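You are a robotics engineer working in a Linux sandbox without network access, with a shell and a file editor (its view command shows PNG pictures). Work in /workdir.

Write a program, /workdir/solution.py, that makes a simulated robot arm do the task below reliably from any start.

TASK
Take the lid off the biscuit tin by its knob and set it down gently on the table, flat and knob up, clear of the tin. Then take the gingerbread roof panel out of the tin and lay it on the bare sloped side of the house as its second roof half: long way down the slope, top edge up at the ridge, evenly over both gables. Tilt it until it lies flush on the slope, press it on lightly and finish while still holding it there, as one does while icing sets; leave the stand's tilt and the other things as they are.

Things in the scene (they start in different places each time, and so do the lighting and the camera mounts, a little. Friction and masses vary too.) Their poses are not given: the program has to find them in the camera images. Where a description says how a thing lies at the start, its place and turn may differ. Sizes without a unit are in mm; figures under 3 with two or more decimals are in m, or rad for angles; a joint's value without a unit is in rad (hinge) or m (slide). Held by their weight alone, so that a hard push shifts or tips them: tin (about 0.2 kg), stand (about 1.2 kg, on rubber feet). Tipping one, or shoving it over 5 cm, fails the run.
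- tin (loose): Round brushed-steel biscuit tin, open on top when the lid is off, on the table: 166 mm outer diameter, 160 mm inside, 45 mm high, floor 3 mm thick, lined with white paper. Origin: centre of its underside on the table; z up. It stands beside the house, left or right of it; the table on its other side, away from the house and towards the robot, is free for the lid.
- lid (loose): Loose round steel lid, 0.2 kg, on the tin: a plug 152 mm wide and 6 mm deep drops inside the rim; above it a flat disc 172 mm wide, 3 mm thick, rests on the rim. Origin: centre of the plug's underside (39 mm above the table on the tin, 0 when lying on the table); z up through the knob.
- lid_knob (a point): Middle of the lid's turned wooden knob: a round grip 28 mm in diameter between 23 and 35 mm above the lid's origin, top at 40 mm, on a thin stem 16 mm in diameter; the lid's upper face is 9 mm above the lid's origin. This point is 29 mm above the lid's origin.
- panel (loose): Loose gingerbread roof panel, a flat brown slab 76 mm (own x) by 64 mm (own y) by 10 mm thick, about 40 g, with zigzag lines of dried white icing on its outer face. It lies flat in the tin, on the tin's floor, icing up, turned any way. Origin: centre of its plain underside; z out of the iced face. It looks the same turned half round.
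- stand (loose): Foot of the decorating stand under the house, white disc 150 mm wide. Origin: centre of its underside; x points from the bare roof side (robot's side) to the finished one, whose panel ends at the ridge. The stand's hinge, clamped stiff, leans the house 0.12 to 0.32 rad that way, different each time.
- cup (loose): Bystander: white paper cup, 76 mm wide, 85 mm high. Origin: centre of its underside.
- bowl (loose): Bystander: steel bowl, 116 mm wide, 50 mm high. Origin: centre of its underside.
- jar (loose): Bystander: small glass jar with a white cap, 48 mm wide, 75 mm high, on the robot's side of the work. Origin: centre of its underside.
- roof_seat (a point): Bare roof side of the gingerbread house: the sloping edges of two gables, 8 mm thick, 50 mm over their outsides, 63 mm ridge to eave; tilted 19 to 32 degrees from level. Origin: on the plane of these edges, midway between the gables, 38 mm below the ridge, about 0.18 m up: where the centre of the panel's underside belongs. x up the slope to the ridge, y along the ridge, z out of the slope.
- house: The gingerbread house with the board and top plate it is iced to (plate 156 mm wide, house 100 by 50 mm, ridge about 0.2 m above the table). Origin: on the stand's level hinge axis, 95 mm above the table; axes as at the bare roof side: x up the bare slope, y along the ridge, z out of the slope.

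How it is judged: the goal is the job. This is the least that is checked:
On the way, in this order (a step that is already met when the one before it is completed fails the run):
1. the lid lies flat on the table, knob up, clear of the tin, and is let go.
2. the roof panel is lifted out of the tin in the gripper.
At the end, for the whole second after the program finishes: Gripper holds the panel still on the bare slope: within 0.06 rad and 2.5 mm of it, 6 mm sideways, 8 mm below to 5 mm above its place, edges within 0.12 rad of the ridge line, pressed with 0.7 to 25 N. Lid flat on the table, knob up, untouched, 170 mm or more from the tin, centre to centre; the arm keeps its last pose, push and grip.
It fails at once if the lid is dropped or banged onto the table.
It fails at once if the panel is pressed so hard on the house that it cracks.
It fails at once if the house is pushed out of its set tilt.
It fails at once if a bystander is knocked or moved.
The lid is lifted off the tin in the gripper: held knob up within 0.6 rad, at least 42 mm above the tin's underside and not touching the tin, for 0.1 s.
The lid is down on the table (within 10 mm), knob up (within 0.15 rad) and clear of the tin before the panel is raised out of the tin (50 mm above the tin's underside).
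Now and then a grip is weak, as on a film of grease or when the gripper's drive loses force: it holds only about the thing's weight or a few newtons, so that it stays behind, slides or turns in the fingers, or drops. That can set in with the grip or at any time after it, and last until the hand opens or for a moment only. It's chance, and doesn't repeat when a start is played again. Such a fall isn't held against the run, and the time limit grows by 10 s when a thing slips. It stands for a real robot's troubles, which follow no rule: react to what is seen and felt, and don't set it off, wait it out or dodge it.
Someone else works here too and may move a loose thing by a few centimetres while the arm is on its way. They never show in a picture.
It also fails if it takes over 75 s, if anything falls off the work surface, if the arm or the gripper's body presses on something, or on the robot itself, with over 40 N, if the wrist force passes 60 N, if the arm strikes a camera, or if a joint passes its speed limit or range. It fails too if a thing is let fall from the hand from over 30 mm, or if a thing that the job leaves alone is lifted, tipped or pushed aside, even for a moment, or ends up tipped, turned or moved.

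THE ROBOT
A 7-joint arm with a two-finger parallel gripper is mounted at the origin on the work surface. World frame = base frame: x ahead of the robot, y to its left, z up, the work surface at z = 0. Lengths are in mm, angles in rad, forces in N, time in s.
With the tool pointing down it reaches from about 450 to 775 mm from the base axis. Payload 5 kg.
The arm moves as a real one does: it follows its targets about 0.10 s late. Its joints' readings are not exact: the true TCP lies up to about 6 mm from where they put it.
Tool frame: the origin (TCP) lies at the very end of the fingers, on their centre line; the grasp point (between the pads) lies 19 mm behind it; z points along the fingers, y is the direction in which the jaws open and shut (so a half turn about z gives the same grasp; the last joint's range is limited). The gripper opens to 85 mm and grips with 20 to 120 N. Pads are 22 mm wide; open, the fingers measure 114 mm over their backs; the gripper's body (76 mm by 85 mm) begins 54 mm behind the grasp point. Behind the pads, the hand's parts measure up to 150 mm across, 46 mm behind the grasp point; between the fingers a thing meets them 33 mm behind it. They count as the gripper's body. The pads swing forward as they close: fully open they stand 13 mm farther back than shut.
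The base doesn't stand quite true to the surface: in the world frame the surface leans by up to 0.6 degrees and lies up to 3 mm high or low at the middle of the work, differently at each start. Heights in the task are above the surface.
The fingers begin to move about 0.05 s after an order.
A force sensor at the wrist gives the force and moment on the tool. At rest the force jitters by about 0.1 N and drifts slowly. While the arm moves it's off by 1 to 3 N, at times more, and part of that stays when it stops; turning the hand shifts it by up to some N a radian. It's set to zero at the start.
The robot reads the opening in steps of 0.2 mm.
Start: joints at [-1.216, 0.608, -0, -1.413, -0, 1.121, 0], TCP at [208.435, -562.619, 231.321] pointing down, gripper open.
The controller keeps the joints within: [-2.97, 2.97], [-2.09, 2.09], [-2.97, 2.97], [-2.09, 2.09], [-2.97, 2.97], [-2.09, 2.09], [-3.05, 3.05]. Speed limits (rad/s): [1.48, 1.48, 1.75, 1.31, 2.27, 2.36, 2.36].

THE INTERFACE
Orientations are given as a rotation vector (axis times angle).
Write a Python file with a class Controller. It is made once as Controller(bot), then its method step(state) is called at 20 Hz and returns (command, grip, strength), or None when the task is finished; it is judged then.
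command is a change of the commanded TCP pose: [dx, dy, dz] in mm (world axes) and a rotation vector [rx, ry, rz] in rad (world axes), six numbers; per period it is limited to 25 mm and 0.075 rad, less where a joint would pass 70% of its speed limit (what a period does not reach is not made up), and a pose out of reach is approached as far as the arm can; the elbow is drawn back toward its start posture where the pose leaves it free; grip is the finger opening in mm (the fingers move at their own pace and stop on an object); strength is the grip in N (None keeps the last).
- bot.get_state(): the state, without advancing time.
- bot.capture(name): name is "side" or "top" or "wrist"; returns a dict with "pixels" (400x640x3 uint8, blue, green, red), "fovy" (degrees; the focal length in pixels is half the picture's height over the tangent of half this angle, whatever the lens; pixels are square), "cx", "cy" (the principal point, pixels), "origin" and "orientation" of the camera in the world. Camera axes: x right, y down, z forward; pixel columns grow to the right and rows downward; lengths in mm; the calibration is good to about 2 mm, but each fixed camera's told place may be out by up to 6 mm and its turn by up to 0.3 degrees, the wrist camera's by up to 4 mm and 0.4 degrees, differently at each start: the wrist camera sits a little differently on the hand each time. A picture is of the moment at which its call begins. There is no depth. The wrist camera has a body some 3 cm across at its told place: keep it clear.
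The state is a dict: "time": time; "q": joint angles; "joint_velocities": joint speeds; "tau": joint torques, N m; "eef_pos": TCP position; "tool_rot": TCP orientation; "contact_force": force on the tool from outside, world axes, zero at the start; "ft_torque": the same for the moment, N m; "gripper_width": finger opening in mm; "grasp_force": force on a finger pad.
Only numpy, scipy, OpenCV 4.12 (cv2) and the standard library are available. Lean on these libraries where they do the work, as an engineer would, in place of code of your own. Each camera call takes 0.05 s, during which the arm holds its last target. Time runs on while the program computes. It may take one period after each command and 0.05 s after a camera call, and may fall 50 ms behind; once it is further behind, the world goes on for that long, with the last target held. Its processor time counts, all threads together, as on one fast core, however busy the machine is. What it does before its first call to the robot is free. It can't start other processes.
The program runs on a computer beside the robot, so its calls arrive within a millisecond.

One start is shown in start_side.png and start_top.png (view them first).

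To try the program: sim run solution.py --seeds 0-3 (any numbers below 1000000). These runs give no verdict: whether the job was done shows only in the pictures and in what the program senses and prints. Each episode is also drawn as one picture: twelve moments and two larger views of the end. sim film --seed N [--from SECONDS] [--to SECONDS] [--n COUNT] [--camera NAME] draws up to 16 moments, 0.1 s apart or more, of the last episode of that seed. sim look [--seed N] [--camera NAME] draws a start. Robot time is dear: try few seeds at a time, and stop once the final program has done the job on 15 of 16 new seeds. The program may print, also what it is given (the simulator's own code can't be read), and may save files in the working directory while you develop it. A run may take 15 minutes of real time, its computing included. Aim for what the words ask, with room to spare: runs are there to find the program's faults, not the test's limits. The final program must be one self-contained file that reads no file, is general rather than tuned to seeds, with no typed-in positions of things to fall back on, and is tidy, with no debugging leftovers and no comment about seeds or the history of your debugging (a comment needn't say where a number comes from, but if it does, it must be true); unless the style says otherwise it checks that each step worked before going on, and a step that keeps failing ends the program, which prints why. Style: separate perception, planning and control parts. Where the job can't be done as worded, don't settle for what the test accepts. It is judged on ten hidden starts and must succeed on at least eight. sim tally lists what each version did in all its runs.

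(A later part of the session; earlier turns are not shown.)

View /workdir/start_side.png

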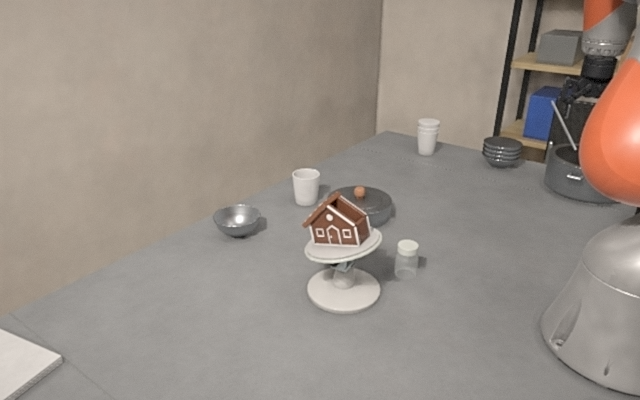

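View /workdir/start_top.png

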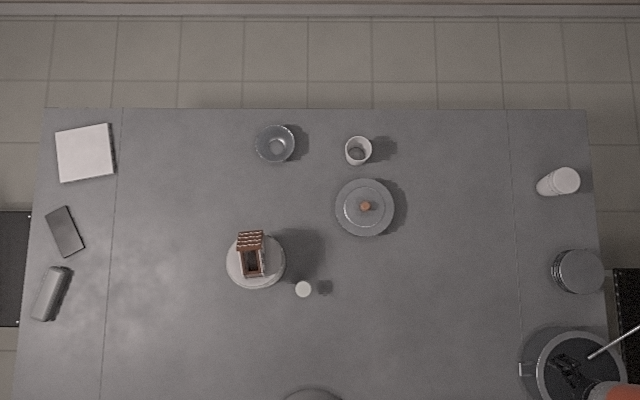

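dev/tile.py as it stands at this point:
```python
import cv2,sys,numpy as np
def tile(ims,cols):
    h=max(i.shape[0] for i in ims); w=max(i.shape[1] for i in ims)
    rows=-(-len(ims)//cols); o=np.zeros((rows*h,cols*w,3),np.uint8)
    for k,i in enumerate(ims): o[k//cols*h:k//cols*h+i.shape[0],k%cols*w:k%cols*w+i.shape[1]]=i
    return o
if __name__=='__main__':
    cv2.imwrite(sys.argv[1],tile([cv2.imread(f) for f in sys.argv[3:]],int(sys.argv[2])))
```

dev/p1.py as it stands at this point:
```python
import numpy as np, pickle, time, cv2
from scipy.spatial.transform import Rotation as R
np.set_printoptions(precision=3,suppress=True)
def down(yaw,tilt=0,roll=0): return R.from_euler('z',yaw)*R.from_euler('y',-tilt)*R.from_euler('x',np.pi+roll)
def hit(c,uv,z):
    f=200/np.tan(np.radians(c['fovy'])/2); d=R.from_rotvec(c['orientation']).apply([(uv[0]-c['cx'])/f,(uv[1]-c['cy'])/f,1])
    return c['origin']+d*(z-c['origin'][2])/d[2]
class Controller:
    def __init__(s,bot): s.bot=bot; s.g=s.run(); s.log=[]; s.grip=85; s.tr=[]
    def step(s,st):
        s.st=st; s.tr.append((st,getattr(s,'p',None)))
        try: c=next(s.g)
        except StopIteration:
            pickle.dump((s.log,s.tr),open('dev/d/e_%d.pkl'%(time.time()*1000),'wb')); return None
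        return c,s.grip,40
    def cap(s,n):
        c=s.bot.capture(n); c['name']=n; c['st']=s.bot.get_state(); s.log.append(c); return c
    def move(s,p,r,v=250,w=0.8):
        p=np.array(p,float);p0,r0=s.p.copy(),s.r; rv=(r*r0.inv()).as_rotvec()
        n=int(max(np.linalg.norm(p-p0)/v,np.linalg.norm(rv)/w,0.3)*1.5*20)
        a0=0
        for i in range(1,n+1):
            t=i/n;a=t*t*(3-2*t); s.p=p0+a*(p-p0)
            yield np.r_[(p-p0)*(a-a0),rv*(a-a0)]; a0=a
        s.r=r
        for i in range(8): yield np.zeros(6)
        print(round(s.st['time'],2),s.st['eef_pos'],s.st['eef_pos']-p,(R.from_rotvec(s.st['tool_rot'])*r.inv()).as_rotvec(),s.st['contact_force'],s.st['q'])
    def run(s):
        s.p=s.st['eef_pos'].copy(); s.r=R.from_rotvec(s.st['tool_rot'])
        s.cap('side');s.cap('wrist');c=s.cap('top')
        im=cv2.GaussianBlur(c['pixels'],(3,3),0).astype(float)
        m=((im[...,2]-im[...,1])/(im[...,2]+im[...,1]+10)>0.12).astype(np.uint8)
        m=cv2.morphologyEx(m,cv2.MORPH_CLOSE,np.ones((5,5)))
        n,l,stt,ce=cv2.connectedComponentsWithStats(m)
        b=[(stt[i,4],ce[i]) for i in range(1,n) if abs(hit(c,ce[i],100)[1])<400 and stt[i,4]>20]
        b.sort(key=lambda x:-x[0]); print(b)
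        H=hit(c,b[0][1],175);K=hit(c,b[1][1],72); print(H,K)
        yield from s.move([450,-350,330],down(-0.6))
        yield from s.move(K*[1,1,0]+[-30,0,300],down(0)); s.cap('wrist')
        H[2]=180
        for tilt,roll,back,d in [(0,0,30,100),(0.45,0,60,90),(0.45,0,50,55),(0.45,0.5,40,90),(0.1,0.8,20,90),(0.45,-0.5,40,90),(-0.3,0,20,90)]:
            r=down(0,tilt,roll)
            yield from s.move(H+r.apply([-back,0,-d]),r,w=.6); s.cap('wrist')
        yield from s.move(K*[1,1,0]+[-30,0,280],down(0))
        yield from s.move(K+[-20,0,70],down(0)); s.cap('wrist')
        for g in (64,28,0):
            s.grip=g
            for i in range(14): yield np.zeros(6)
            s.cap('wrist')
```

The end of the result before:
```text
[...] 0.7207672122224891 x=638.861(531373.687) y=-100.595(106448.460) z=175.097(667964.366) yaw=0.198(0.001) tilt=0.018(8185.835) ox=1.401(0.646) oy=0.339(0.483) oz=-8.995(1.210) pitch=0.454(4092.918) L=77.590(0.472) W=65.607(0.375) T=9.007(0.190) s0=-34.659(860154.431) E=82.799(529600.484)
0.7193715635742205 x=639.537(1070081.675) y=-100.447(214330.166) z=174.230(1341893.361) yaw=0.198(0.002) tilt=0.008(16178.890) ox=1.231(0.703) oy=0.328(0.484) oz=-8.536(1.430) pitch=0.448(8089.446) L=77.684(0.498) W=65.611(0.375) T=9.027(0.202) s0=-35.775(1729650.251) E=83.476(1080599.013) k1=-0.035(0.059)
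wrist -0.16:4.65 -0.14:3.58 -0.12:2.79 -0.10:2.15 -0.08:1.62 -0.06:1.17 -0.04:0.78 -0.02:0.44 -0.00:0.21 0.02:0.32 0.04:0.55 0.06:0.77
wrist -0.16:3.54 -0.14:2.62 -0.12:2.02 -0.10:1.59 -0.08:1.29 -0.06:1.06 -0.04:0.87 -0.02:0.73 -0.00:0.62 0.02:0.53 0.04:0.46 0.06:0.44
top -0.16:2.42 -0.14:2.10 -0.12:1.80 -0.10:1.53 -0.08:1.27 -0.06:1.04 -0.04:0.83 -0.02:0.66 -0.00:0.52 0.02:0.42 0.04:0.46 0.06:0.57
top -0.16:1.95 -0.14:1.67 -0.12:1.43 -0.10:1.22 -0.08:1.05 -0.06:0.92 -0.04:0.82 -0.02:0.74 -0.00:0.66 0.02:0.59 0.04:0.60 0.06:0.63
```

```bash
cd /workdir; mkdir -p dev/lk; for s in $(seq 0 23); do for c in wrist top; do f=$(sim look --seed $s --camera $c | sed 's/picture: //'); cp $f dev/lk/${c}_$s.png; done; done; python3 - <<'E'
import cv2,numpy as np,sys
sys.path.insert(0,'dev');from tile import tile
cv2.imwrite('dev/a.png',tile([cv2.imread('dev/lk/wrist_%d.png'%s)[220:340,160:490] for s in range(24)],4))
cv2.imwrite('dev/b.png',tile([cv2.imread('dev/lk/top_%d.png'%s)[80:330,150:480] for s in range(24)],6))
E
```

View /workdir/dev/a.png

View /workdir/dev/b.png

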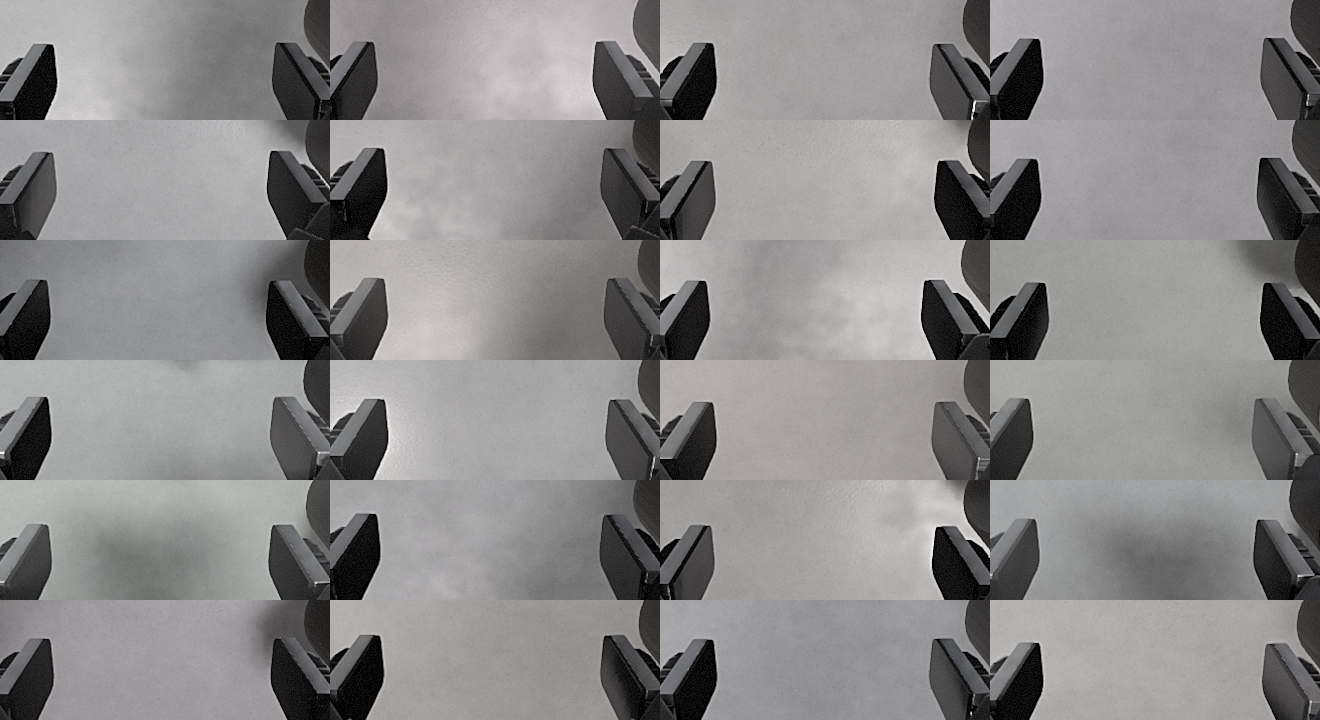

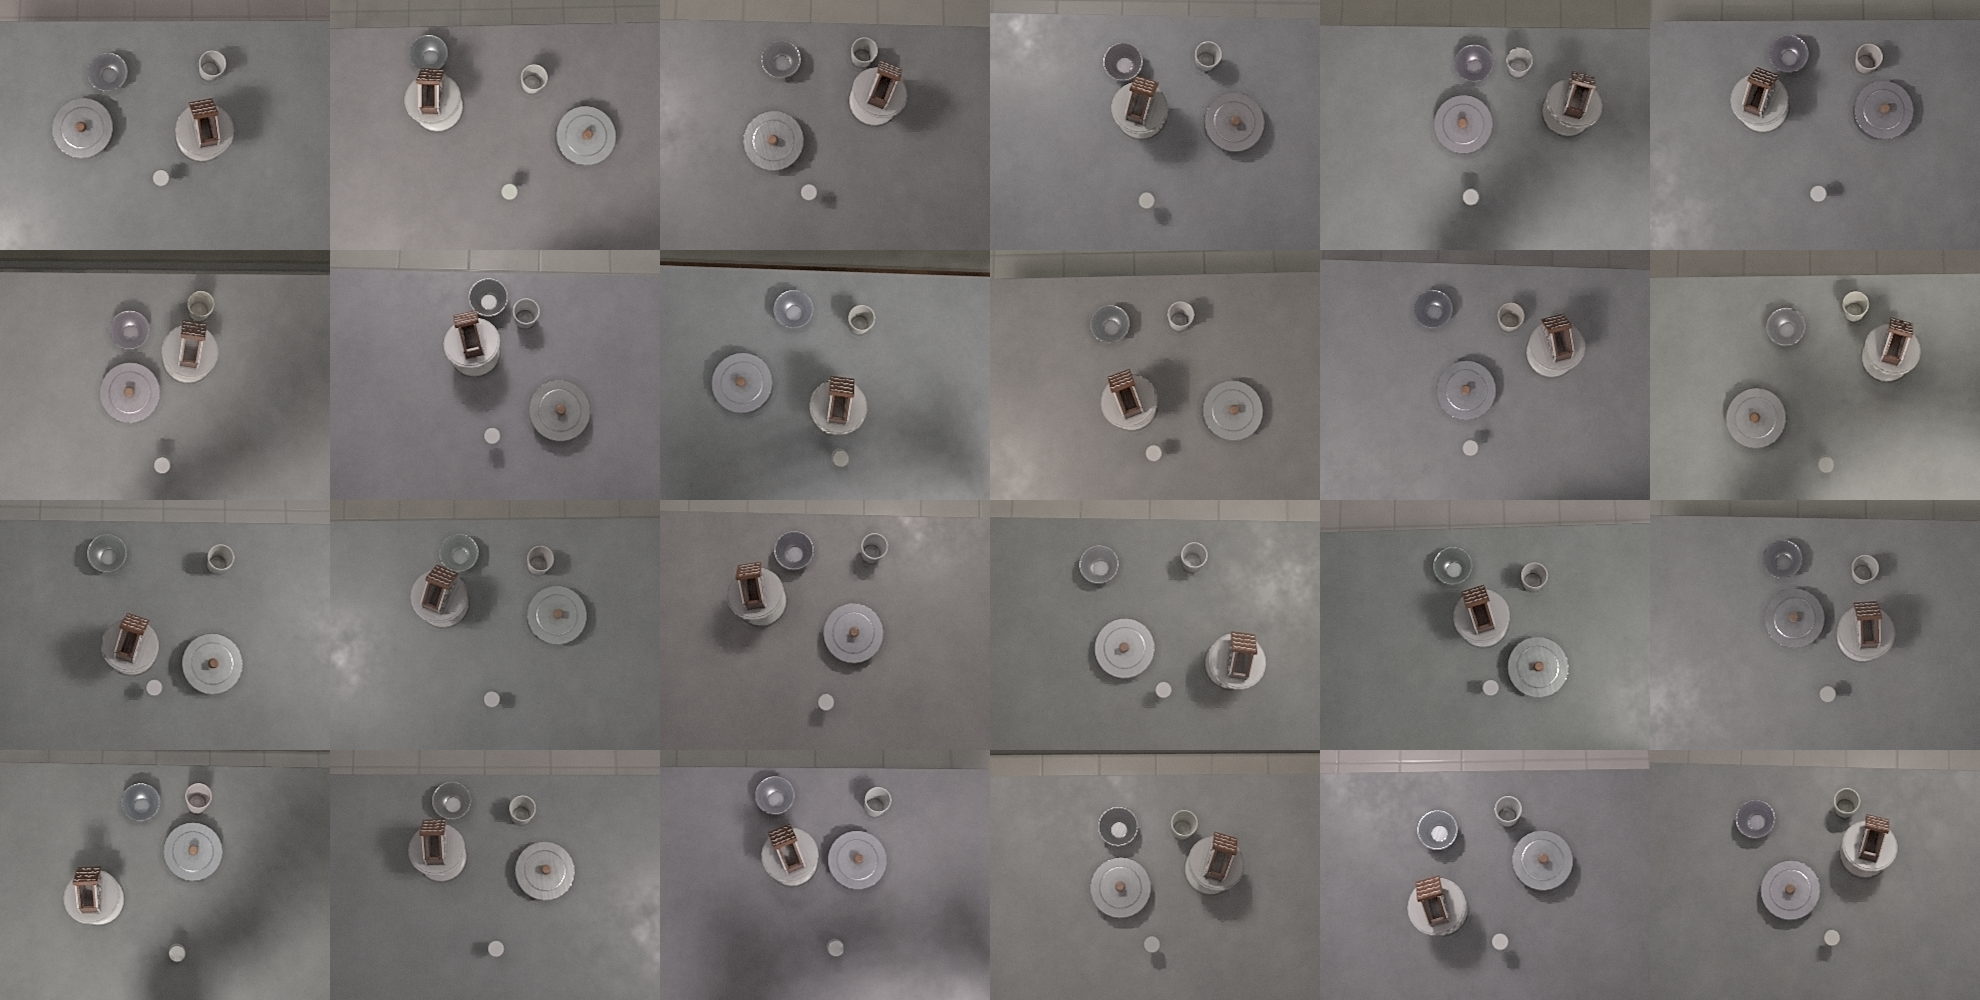

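```bash
cd /workdir; python3 - <<'E'
s=open('dev/p1.py').read().split("        yield from s.move([450,-350,330]")[0]
s+='''        def blob(c,near,z):
            im=cv2.GaussianBlur(c['pixels'],(5,5),0).astype(float)
            m=((im[...,2]-im[...,1])/(im[...,2]+im[...,1]+30)>0.08).astype(np.uint8)
            m=cv2.morphologyEx(m,cv2.MORPH_CLOSE,np.ones((5,5)))
            cs=[np.array([hit(c,p,z)[:2] for p in cv2.convexHull(k)[:,0]],np.float32) for k in cv2.findContours(m,0,1)[0] if cv2.contourArea(k)>200]
            r=min((cv2.minAreaRect(k) for k in cs),key=lambda r:np.linalg.norm(r[0]-near[:2]));print(r);return r
        def wait(n):
            for i in range(n): yield np.zeros(6)
        def touch(v,thr,mx):
            f0=np.mean([t[0]['contact_force'] for t in s.tr[-3:]],0);t0=np.mean([t[0]['ft_torque'] for t in s.tr[-3:]],0);d=s.r.apply([0,0,1])
            for i in range(int(mx/v)):
                if (f0-s.st['contact_force'])@d>thr: break
                s.p=s.p+d*v; yield np.r_[d*v,0,0,0]
            yield from wait(10)
            for st,p in s.tr[-18:]: print('  ',round(st['time'],2),p[2].round(2),st['eef_pos'][2].round(2),st['contact_force']-f0,st['ft_torque']-t0,round(st['gripper_width'],1),round(st['grasp_force'],1))
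        yield from s.move(K*[1,1,0]+[-30,0,300],down(0),v=400); s.cap('wrist')
        yield from s.move(K+[-20,0,70],down(0)); K[:2]=blob(s.cap('wrist'),K,72)[0]
        s.grip=55
        yield from s.move([*K[:2],90],down(0)); K[:2]=blob(s.cap('wrist'),K,72)[0]
        yield from s.move([*K[:2],56],down(0)); s.cap('wrist'); s.grip=0; yield from wait(12); s.cap('wrist'); print(s.st)
        yield from s.move([*K[:2],85],down(0)); s.cap('wrist')
        S=K+[-130,190*np.sign(K[1]-H[1]),0]
        yield from s.move([*S[:2],85],down(0)); yield from s.move([*S[:2],28],down(0))
        yield from touch(.5,3,25); s.cap('wrist'); s.grip=76; yield from wait(12)
        yield from s.move([*S[:2],120],down(0)); s.cap('wrist'); s.cap('top');s.cap('side')
        yield from s.move(K+[-30,0,45],down(0)); r=blob(s.cap('wrist'),K,13)
        yaw=np.radians(r[2]+(90 if r[1][0]<r[1][1] else 0)); mid=np.sign(K[1]-H[1])*.8; yaw=(yaw-mid+np.pi/2)%np.pi-np.pi/2+mid
        yield from s.move([*r[0],60],down(yaw)); r=blob(s.cap('wrist'),K,13)
        yield from s.move([*r[0],8],down(yaw)); s.cap('wrist'); yield from touch(.5,3,25); s.cap('wrist')
        yield from s.move(s.p+[0,0,6],down(yaw)); s.grip=0; yield from wait(12); s.cap('wrist'); print(s.st)
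        yield from s.move(s.p+[0,0,60],down(yaw)); s.cap('wrist')
        yield from s.move([*r[0],270],down(yaw)); s.cap('wrist')
        H[2]=180
        for tilt,roll,back,d in [(0,0,50,100),(0.45,0,70,90),(0.45,0,70,55),(0.3,0.6,50,100),(0.3,-0.6,50,100)]:
            r=down(0,tilt,roll)
            yield from s.move(H+r.apply([-back,0,-d]),r,w=.6); s.cap('wrist')
'''
open('dev/p2.py','w').write(s)
E
sim run dev/p2.py --seeds 1; python3 - <<'E'
import pickle,glob,cv2,sys
sys.path.insert(0,'dev');from tile import tile
L,tr=pickle.load(open(sorted(glob.glob('dev/d/e_*'))[-1],'rb'))
cv2.imwrite('dev/a.png',cv2.resize(tile([c['pixels'] for c in L[4:]],4),None,fx=.78,fy=.78,interpolation=cv2.INTER_AREA))
E
```

View /workdir/dev/a.png

```text
seed 1: stopped at 5.56 s: the arm or the gripper's body pressed on something with over 40 N (gripper body on house_c12) (5.56 s)
  peaks (forces smoothed over 0.04 s; joint_speed as a share of its limit): {'wrist_N': 53.01, 'joint_speed': 0.53}
  printed:
    [(np.int32(46), array([248.5  , 165.478])), (np.int32(28), array([248.536, 184.75 ]))]
    [712.973 183.886 175.   ] [679.823 200.284  72.   ]
    3.85 [649.807 200.289 299.995] [-0.016  0.005 -0.005] [-0.  0.  0.] [ 1.513  4.153 -0.21 ] [ 0.178  0.759  0.248 -0.994 -0.172  1.407  0.388]
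    5.2 [659.794 199.993 142.092] [-0.028 -0.291  0.092] [-0.  0. -0.] [-0.456  0.578  3.32 ] [ 0.225  0.911  0.133 -1.122 -0.118  1.116  0.359]
    ((678.9141235351562, 152.15411376953125), (164.55596923828125, 190.14935302734375), 89.9786605834961)
seed 1 drawn, picture: /workdir/pics/film_4_1.png
1 run
```

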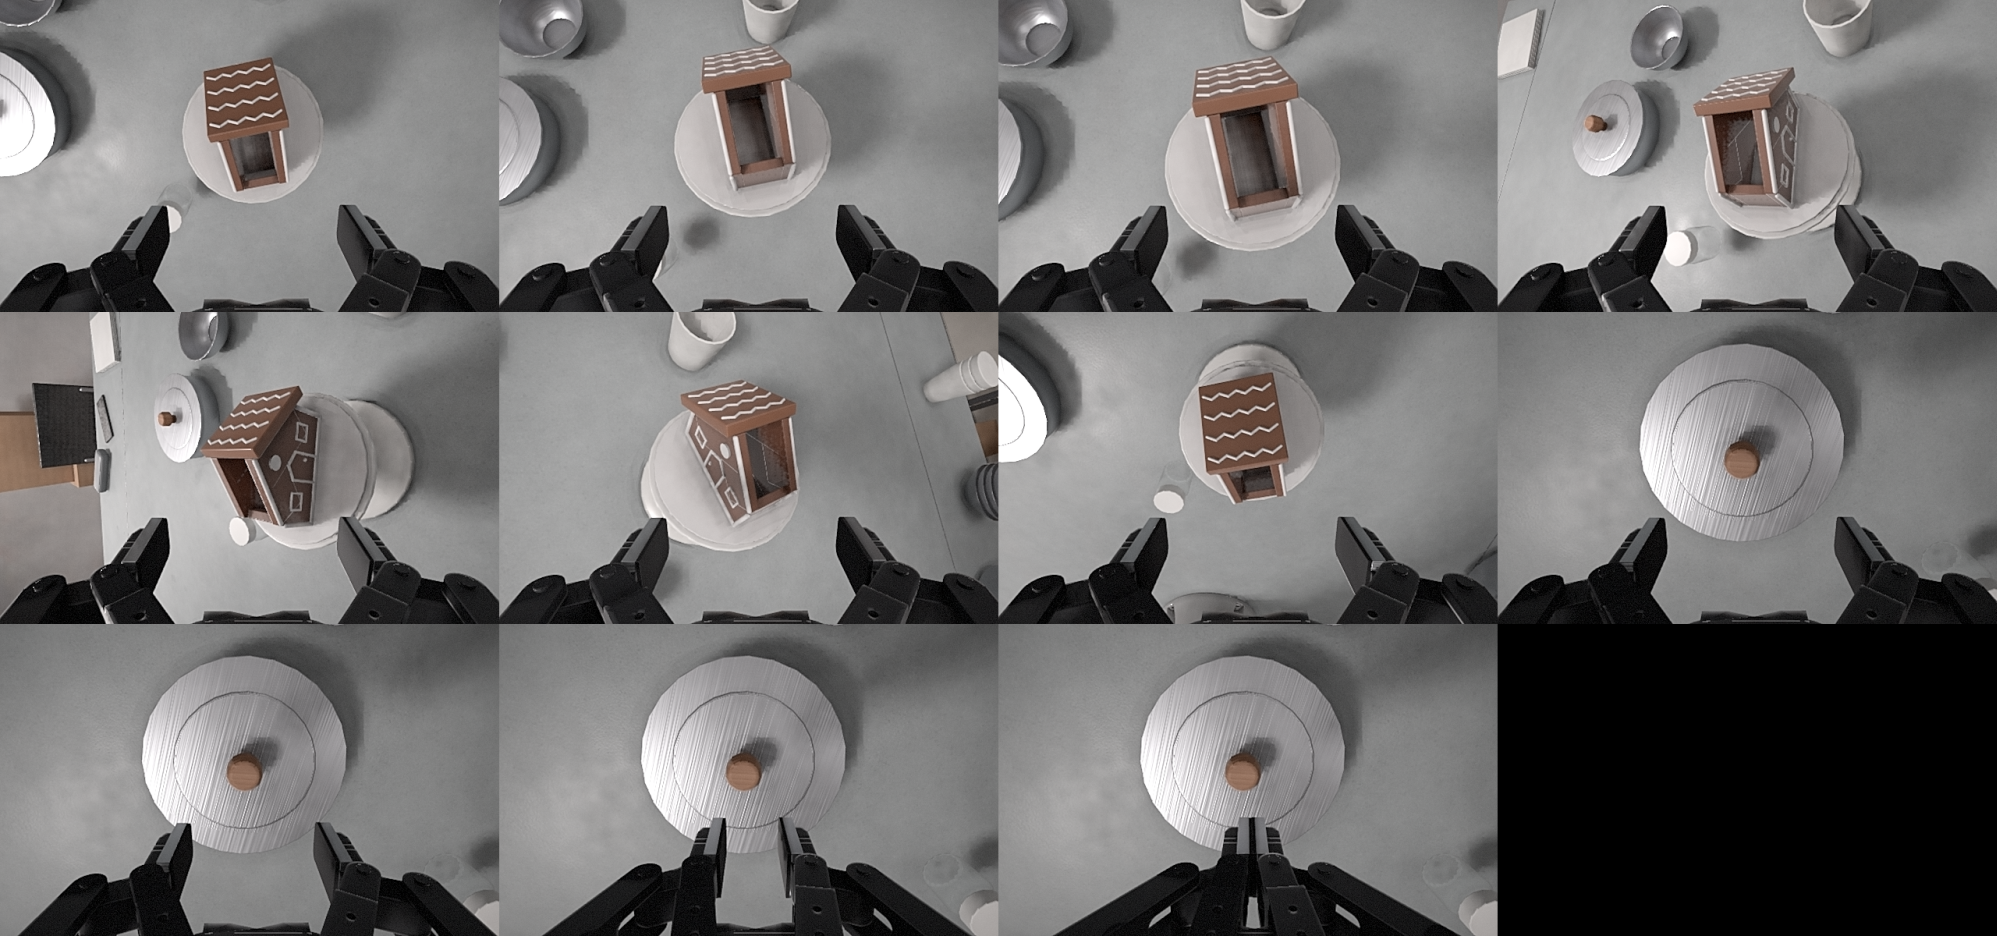

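```bash
cd /workdir; for s in $(seq 24 47); do for c in top; do f=$(sim look --seed $s --camera $c | sed 's/picture: //'); cp $f dev/lk/${c}_$s.png; done; done; python3 - <<'E'
import cv2,numpy as np,sys,pickle,glob
sys.path.insert(0,'dev');from tile import tile
d=pickle.load(open(sorted(glob.glob('dev/s_*'))[1],'rb'))
a=cv2.imread('dev/lk/top_1.png');print(abs(a.astype(int)-d['top']['pixels']).mean())
def br(p):
    im=cv2.GaussianBlur(p.astype(np.float32),(0,0),.7)
    g=np.median(im[120:380:4,130:500:4].reshape(-1,3),0); im*=g.mean()/g
    b,g,r=cv2.split(im)
    return (2*r-g-b)/(r+g+b+40)
o=[]
for s in range(48):
    f=br(cv2.imread('dev/lk/top_%d.png'%s))[100:280,190:440]
    o.append(cv2.applyColorMap(np.clip(f/.25*255,0,255).astype(np.uint8),cv2.COLORMAP_JET))
cv2.imwrite('dev/b.png',tile(o,8))
E
```

View /workdir/dev/b.png

```text
2.0730013020833336
```

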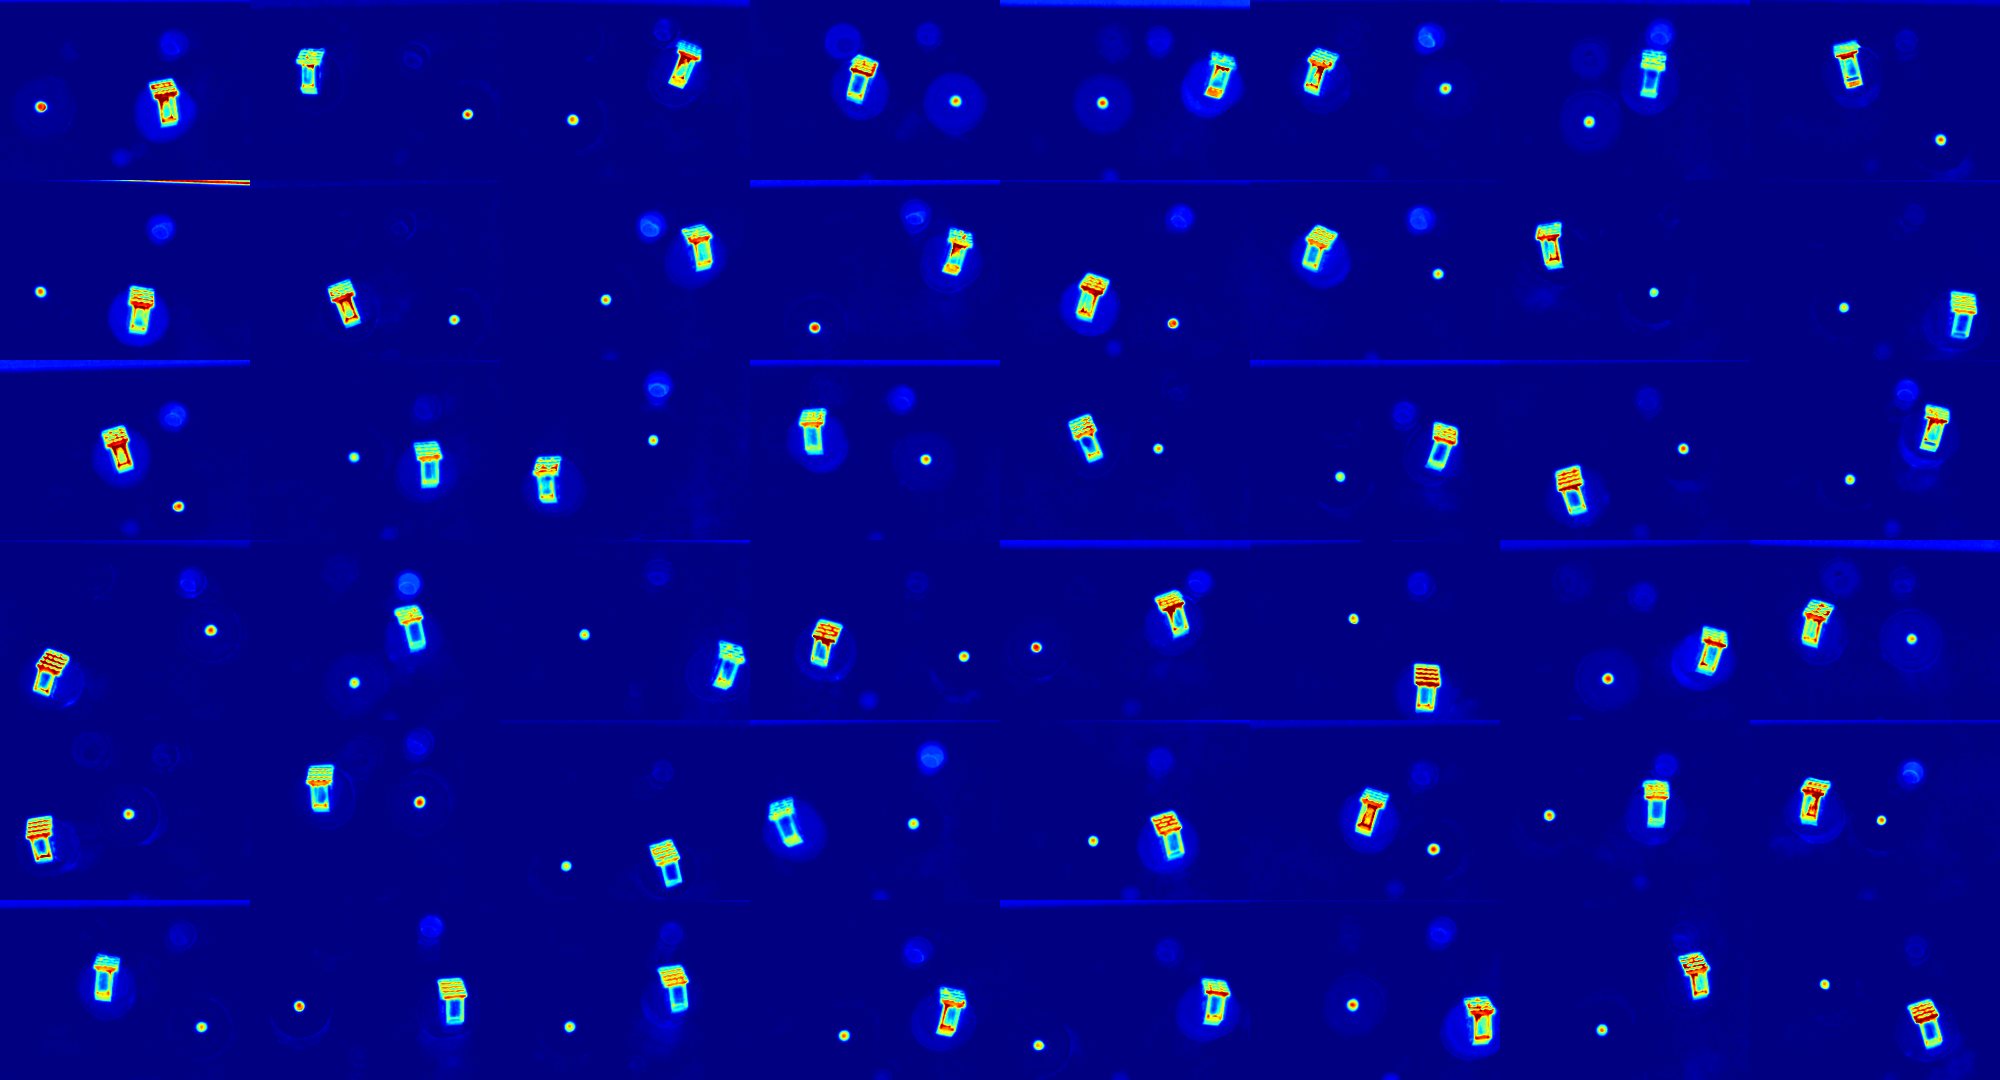

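```bash
cd /workdir; python3 - <<'E'
s=open('dev/p2.py').read()
s=s.replace("class Controller","""def br(p):
    im=cv2.GaussianBlur(p.astype(np.float32),(0,0),.7)
    g=np.median(im[120:380:4,130:500:4].reshape(-1,3),0); im*=g.mean()/g
    b,g,r=cv2.split(im)
    return np.minimum(2.5*(r-g),1.7*(r-b))/(r+g+b+40)
class Controller""")
s=s.replace("((im[...,2]-im[...,1])/(im[...,2]+im[...,1]+10)>0.12)","(br(c['pixels'])>.07)").replace("((im[...,2]-im[...,1])/(im[...,2]+im[...,1]+30)>0.08)","(br(c['pixels'])>.1)")
open('dev/p2.py','w').write(s)
E
sim run dev/p2.py --seeds 1; python3 - <<'E'
import pickle,glob,cv2,sys
sys.path.insert(0,'dev');from tile import tile
L,tr=pickle.load(open(sorted(glob.glob('dev/d/e_*'))[-1],'rb'))
cv2.imwrite('dev/a.png',cv2.resize(tile([c['pixels'] for c in L[4:]],4),None,fx=.78,fy=.78,interpolation=cv2.INTER_AREA))
E
```

View /workdir/dev/a.png

```text
seed 1: ran (35.0 s)
  peaks (forces smoothed over 0.04 s; joint_speed as a share of its limit): {'wrist_N': 45.83, 'joint_speed': 0.7}
  printed:
    [(np.int32(753), array([248.806, 168.644])), (np.int32(76), array([407.368, 213.816]))]
    [704.423 183.047 175.   ] [ 586.95  -250.225   72.   ]
    2.8 [ 556.963 -250.231  300.001] [ 0.013 -0.006  0.001] [-0. -0.  0.] [ 1.193  3.984 -0.106] [-0.561  0.58   0.221 -1.288 -0.125  1.287 -0.34 ]
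    4.15 [ 566.944 -250.241  142.021] [-0.007 -0.016  0.021] [-0. -0. -0.] [1.355 3.972 0.103] [-0.492  0.76   0.12  -1.409 -0.099  0.979 -0.349]
    ((590.58984375, -252.114013671875), (24.39324951171875, 24.348615646362305), 0.0029034409672021866)
    5.05 [ 590.568 -252.117   89.989] [-0.022 -0.003 -0.011] [ 0.  0. -0.] [1.322 3.952 0.194] [-0.453  0.876  0.081 -1.34  -0.078  0.929 -0.354]
    ((591.844970703125, -252.44131469726562), (29.2099666595459, 24.94729995727539), 0.010346722789108753)
    5.95 [ 591.851 -252.457   56.031] [ 0.006 -0.016  0.031] [-0. -0. -0.] [ 1.148  3.989 -0.049] [-0.437  0.929  0.056 -1.338 -0.059  0.876 -0.366]
    {'time': 6.6, 'q': array([-0.43 ,  0.929,  0.045, -1.338, -0.047,  0.876, -0.373]), 'joint_velocities': array([ 0.011, -0.001, -0.017, -0.   ,  0.018,  0.001, -0.013]), 'tau': array([  0.239, -65.05 ,   0.332,  19.422,  -0.559,  -0.297,  -0.011]), 'eef_pos': array([ 591.952, -252.508,   56.215]), 'tool_rot': array([ 3.141, -0.   ,  0.   ]), 'contact_force': array([0.325, 4.475, 5.566]), 'ft_torque': array([0.076, 0.175, 0.058]), 'grasp_force': 38.972273545805365, 'gripper_width': 26.1}
    7.5 [ 591.78  -252.434   84.943] [-0.064  0.007 -0.057] [ 0.  0. -0.] [ 1.189  3.977 -2.063] [-0.423  0.884  0.034 -1.336 -0.033  0.922 -0.383]
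    9.3 [ 461.777 -442.405   84.919] [-0.068  0.036 -0.081] [ 0.  0. -0.] [ 1.439  3.993 -2.048] [-0.775  0.877  0.018 -1.351 -0.018  0.914 -0.753]
    10.15 [ 461.778 -442.383   27.921] [-0.067  0.058 -0.079] [ 0.  0. -0.] [ 1.232  3.963 -2.164] [-0.771  0.967  0.012 -1.35  -0.014  0.826 -0.755]
       10.85 21.0 21.86 [0.034 0.21  0.288] [ 0.006 -0.004  0.014] 26.1 39.4
       10.9 20.5 21.38 [0.337 0.022 0.338] [ 0.015 -0.002  0.012] 26.1 39.4
       10.95 20.0 20.89 [0.305 0.144 0.276] [ 0.007 -0.001  0.021] 26.1 39.4
       11.0 19.5 20.39 [ 0.19  -0.296  0.141] [0.026 0.002 0.022] 26.1 39.4
       11.05 19.0 19.9 [0.058 0.095 0.236] [ 0.004 -0.006  0.01 ] 26.1 39.4
       11.1 18.5 19.41 [ 0.128 -0.04   0.241] [-0.005 -0.013  0.023] 26.1 39.4
       11.15 18.0 18.89 [ 0.25  -0.066 -0.216] [ 0.006 -0.006  0.023] 26.1 39.4
       11.2 17.5 18.44 [-1.803  1.963 12.386] [0.352 0.369 0.012] 26.1 40.5
       11.25 17.5 18.31 [-2.924  3.057 22.781] [0.635 0.648 0.008] 26.1 41.5
       11.3 17.5 18.3 [-3.434  3.387 25.138] [0.742 0.717 0.004] 26.1 41.7
       11.35 17.5 18.26 [-3.258  3.429 25.414] [0.748 0.723 0.007] 26.1 41.7
       11.4 17.5 18.31 [-3.343  3.431 25.695] [0.746 0.74  0.003] 26.1 41.7
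       11.45 17.5 18.26 [-3.32   3.412 25.517] [0.74  0.725 0.022] 26.1 41.7
       11.5 17.5 18.24 [-3.368  3.427 25.403] [0.741 0.735 0.005] 26.1 41.7
       11.55 17.5 18.25 [-3.261  3.497 25.536] [0.747 0.728 0.011] 26.1 41.7
       11.6 17.5 18.26 [-3.378  3.502 25.6  ] [0.739 0.738 0.011] 26.1 41.7
       11.65 17.5 18.25 [-3.337  3.445 25.485] [0.756 0.737 0.003] 26.1 41.7
       11.7 17.5 18.28 [-3.422  3.275 25.546] [ 0.743  0.732 -0.004] 26.1 41.7
    13.35 [ 461.839 -442.448  119.999] [-0.006 -0.007 -0.001] [ 0. -0. -0.] [1.392 4.081 0.055] [-0.767  0.827  0.004 -1.342 -0.004  0.973 -0.762]
    15.15 [ 561.832 -252.466  117.007] [-0.013 -0.024  0.007] [-0. -0.  0.] [ 1.17   3.915 -0.144] [-0.427  0.784  0.007 -1.433 -0.006  0.924 -0.418]
    ((585.5418090820312, -244.950439453125), (74.35972595214844, 61.683353424072266), 27.5805606842041)
    16.5 [ 585.544 -244.977   60.016] [ 0.002 -0.027  0.016] [ 0. -0. -0.] [0.394 5.386 0.091] [-0.449  0.908  0.086 -1.372 -0.089  0.866 -0.82 ]
    ((582.4132080078125, -237.51296997070312), (15.12267780303955, 44.1529541015625), 29.890583038330078)
    17.4 [ 582.421 -237.525    8.014] [ 0.008 -0.012  0.014] [ 0. -0. -0.] [0.439 5.535 0.197] [-0.423  0.983  0.058 -1.385 -0.069  0.776 -0.824]
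       17.9 3.5 4.49 [ 0.25   0.032 -0.022] [ 0.009  0.003 -0.02 ] 76.0 0.0
       17.95 3.0 3.94 [ 0.046 -0.044 -0.018] [ 0.006  0.002 -0.002] 76.0 0.0
       18.0 2.5 3.47 [ 0.026 -0.084  0.213] [ 0.005  0.005 -0.001] 76.0 0.0
       18.05 2.0 2.97 [ 0.132 -0.063  0.078] [0.002 0.002 0.004] 76.0 0.0
       18.1 1.5 2.47 [ 0.342 -0.201  0.012] [-0.     0.004 -0.001] 76.0 0.0
       18.15 1.0 1.96 [ 0.196 -0.239 -0.076] [-0.002  0.003 -0.014] 76.0 0.0
       18.2 0.5 1.46 [ 0.071 -0.198  1.398] [-0.058 -0.005 -0.001] 76.0 0.8
       18.25 0.0 1.19 [-3.451  0.204 15.676] [-0.427  0.46  -0.114] 76.0 7.7
       18.3 0.0 0.99 [-4.584  1.139 23.835] [-0.582  0.633 -0.169] 76.0 11.9
       18.35 0.0 0.92 [-5.55   1.303 26.713] [-0.657  0.738 -0.183] 76.0 13.2
       18.4 0.0 0.92 [-6.015  1.275 27.323] [-0.665  0.826 -0.21 ] 76.0 13.6
       18.45 0.0 0.9 [-6.207  1.504 27.171] [-0.647  0.779 -0.198] 76.0 13.4
       18.5 0.0 0.89 [-6.085  1.386 27.339] [-0.642  0.768 -0.201] 76.0 13.5
       18.55 0.0 0.89 [-6.052  1.5   27.175] [-0.627  0.793 -0.179] 76.0 13.5
       18.6 0.0 0.87 [-6.191  1.481 27.203] [-0.632  0.798 -0.184] 76.0 13.5
       18.65 0.0 0.91 [-6.067  1.494 27.217] [-0.641  0.789 -0.197] 76.0 13.4
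       18.7 0.0 0.9 [-5.997  1.531 27.238] [-0.638  0.785 -0.189] 76.0 13.5
       18.75 0.0 0.89 [-6.014  1.346 27.228] [-0.637  0.793 -0.193] 76.0 13.4
    19.65 [ 582.428 -237.537    6.025] [ 0.015 -0.024  0.025] [-0. -0.  0.] [ 0.757  5.352 -0.15 ] [-0.403  0.985  0.026 -1.385 -0.031  0.772 -0.848]
    {'time': 20.25, 'q': array([-0.4  ,  0.984,  0.02 , -1.383, -0.025,  0.771, -0.852]), 'joint_velocities': array([ 0.004, -0.002, -0.008,  0.   ,  0.01 , -0.001, -0.005]), 'tau': array([  4.63 , -42.305,   4.612,   5.404,   1.426,   1.661,  -0.023]), 'eef_pos': array([ 584.012, -238.918,    7.682]), 'tool_rot': array([3.048, 0.747, 0.005]), 'contact_force': array([ 0.662, -2.12 , 38.545]), 'ft_torque': array([-2.59 , -0.511,  0.033]), 'grasp_force': 34.859850564971566, 'gripper_width': 48.6}
    21.15 [ 582.397 -237.524   66.006] [-0.016 -0.011  0.006] [ 0. -0. -0.] [ 0.497  5.379 -0.326] [-0.398  0.886  0.016 -1.394 -0.017  0.862 -0.858]
    22.8 [ 582.407 -237.519  269.985] [-0.006 -0.006 -0.015] [ 0.  0. -0.] [0.323 5.565 0.056] [-0.394  0.638  0.011 -1.259 -0.007  1.245 -0.864]
    25.8 [654.428 183.051 280.027] [0.005 0.004 0.027] [ 0. -0. -0.] [1.466 3.955 0.01 ] [ 0.279  0.758 -0.012 -1.028  0.009  1.355  0.268]
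    27.35 [603.395 183.017 231.614] [ 1.15  -0.03   1.022] [-0.     0.009 -0.   ] [-0.066  3.791  1.554] [ 0.469  0.461 -0.132 -1.739 -0.184  0.539  0.502]
    28.25 [618.607 183.063 200.088] [1.138 0.016 1.011] [-0.     0.009 -0.   ] [-0.169  3.865  1.203] [ 0.457  0.534 -0.132 -1.719 -0.179  0.484  0.498]
    30.2 [633.411 126.562 245.074] [ 1.144 -0.02   1.003] [-0.002  0.008  0.005] [0.282 2.262 0.898] [-0.416  0.643  0.492 -1.579  0.466  0.791 -0.442]
    33.65 [633.43  239.505 245.079] [ 1.163 -0.006  1.007] [ 0.001  0.008 -0.005] [0.605 5.214 0.005] [ 0.768  0.894 -0.282 -1.066 -0.438  1.353  0.8  ]
seed 1 drawn, picture: /workdir/pics/film_5_1.png
1 run
```

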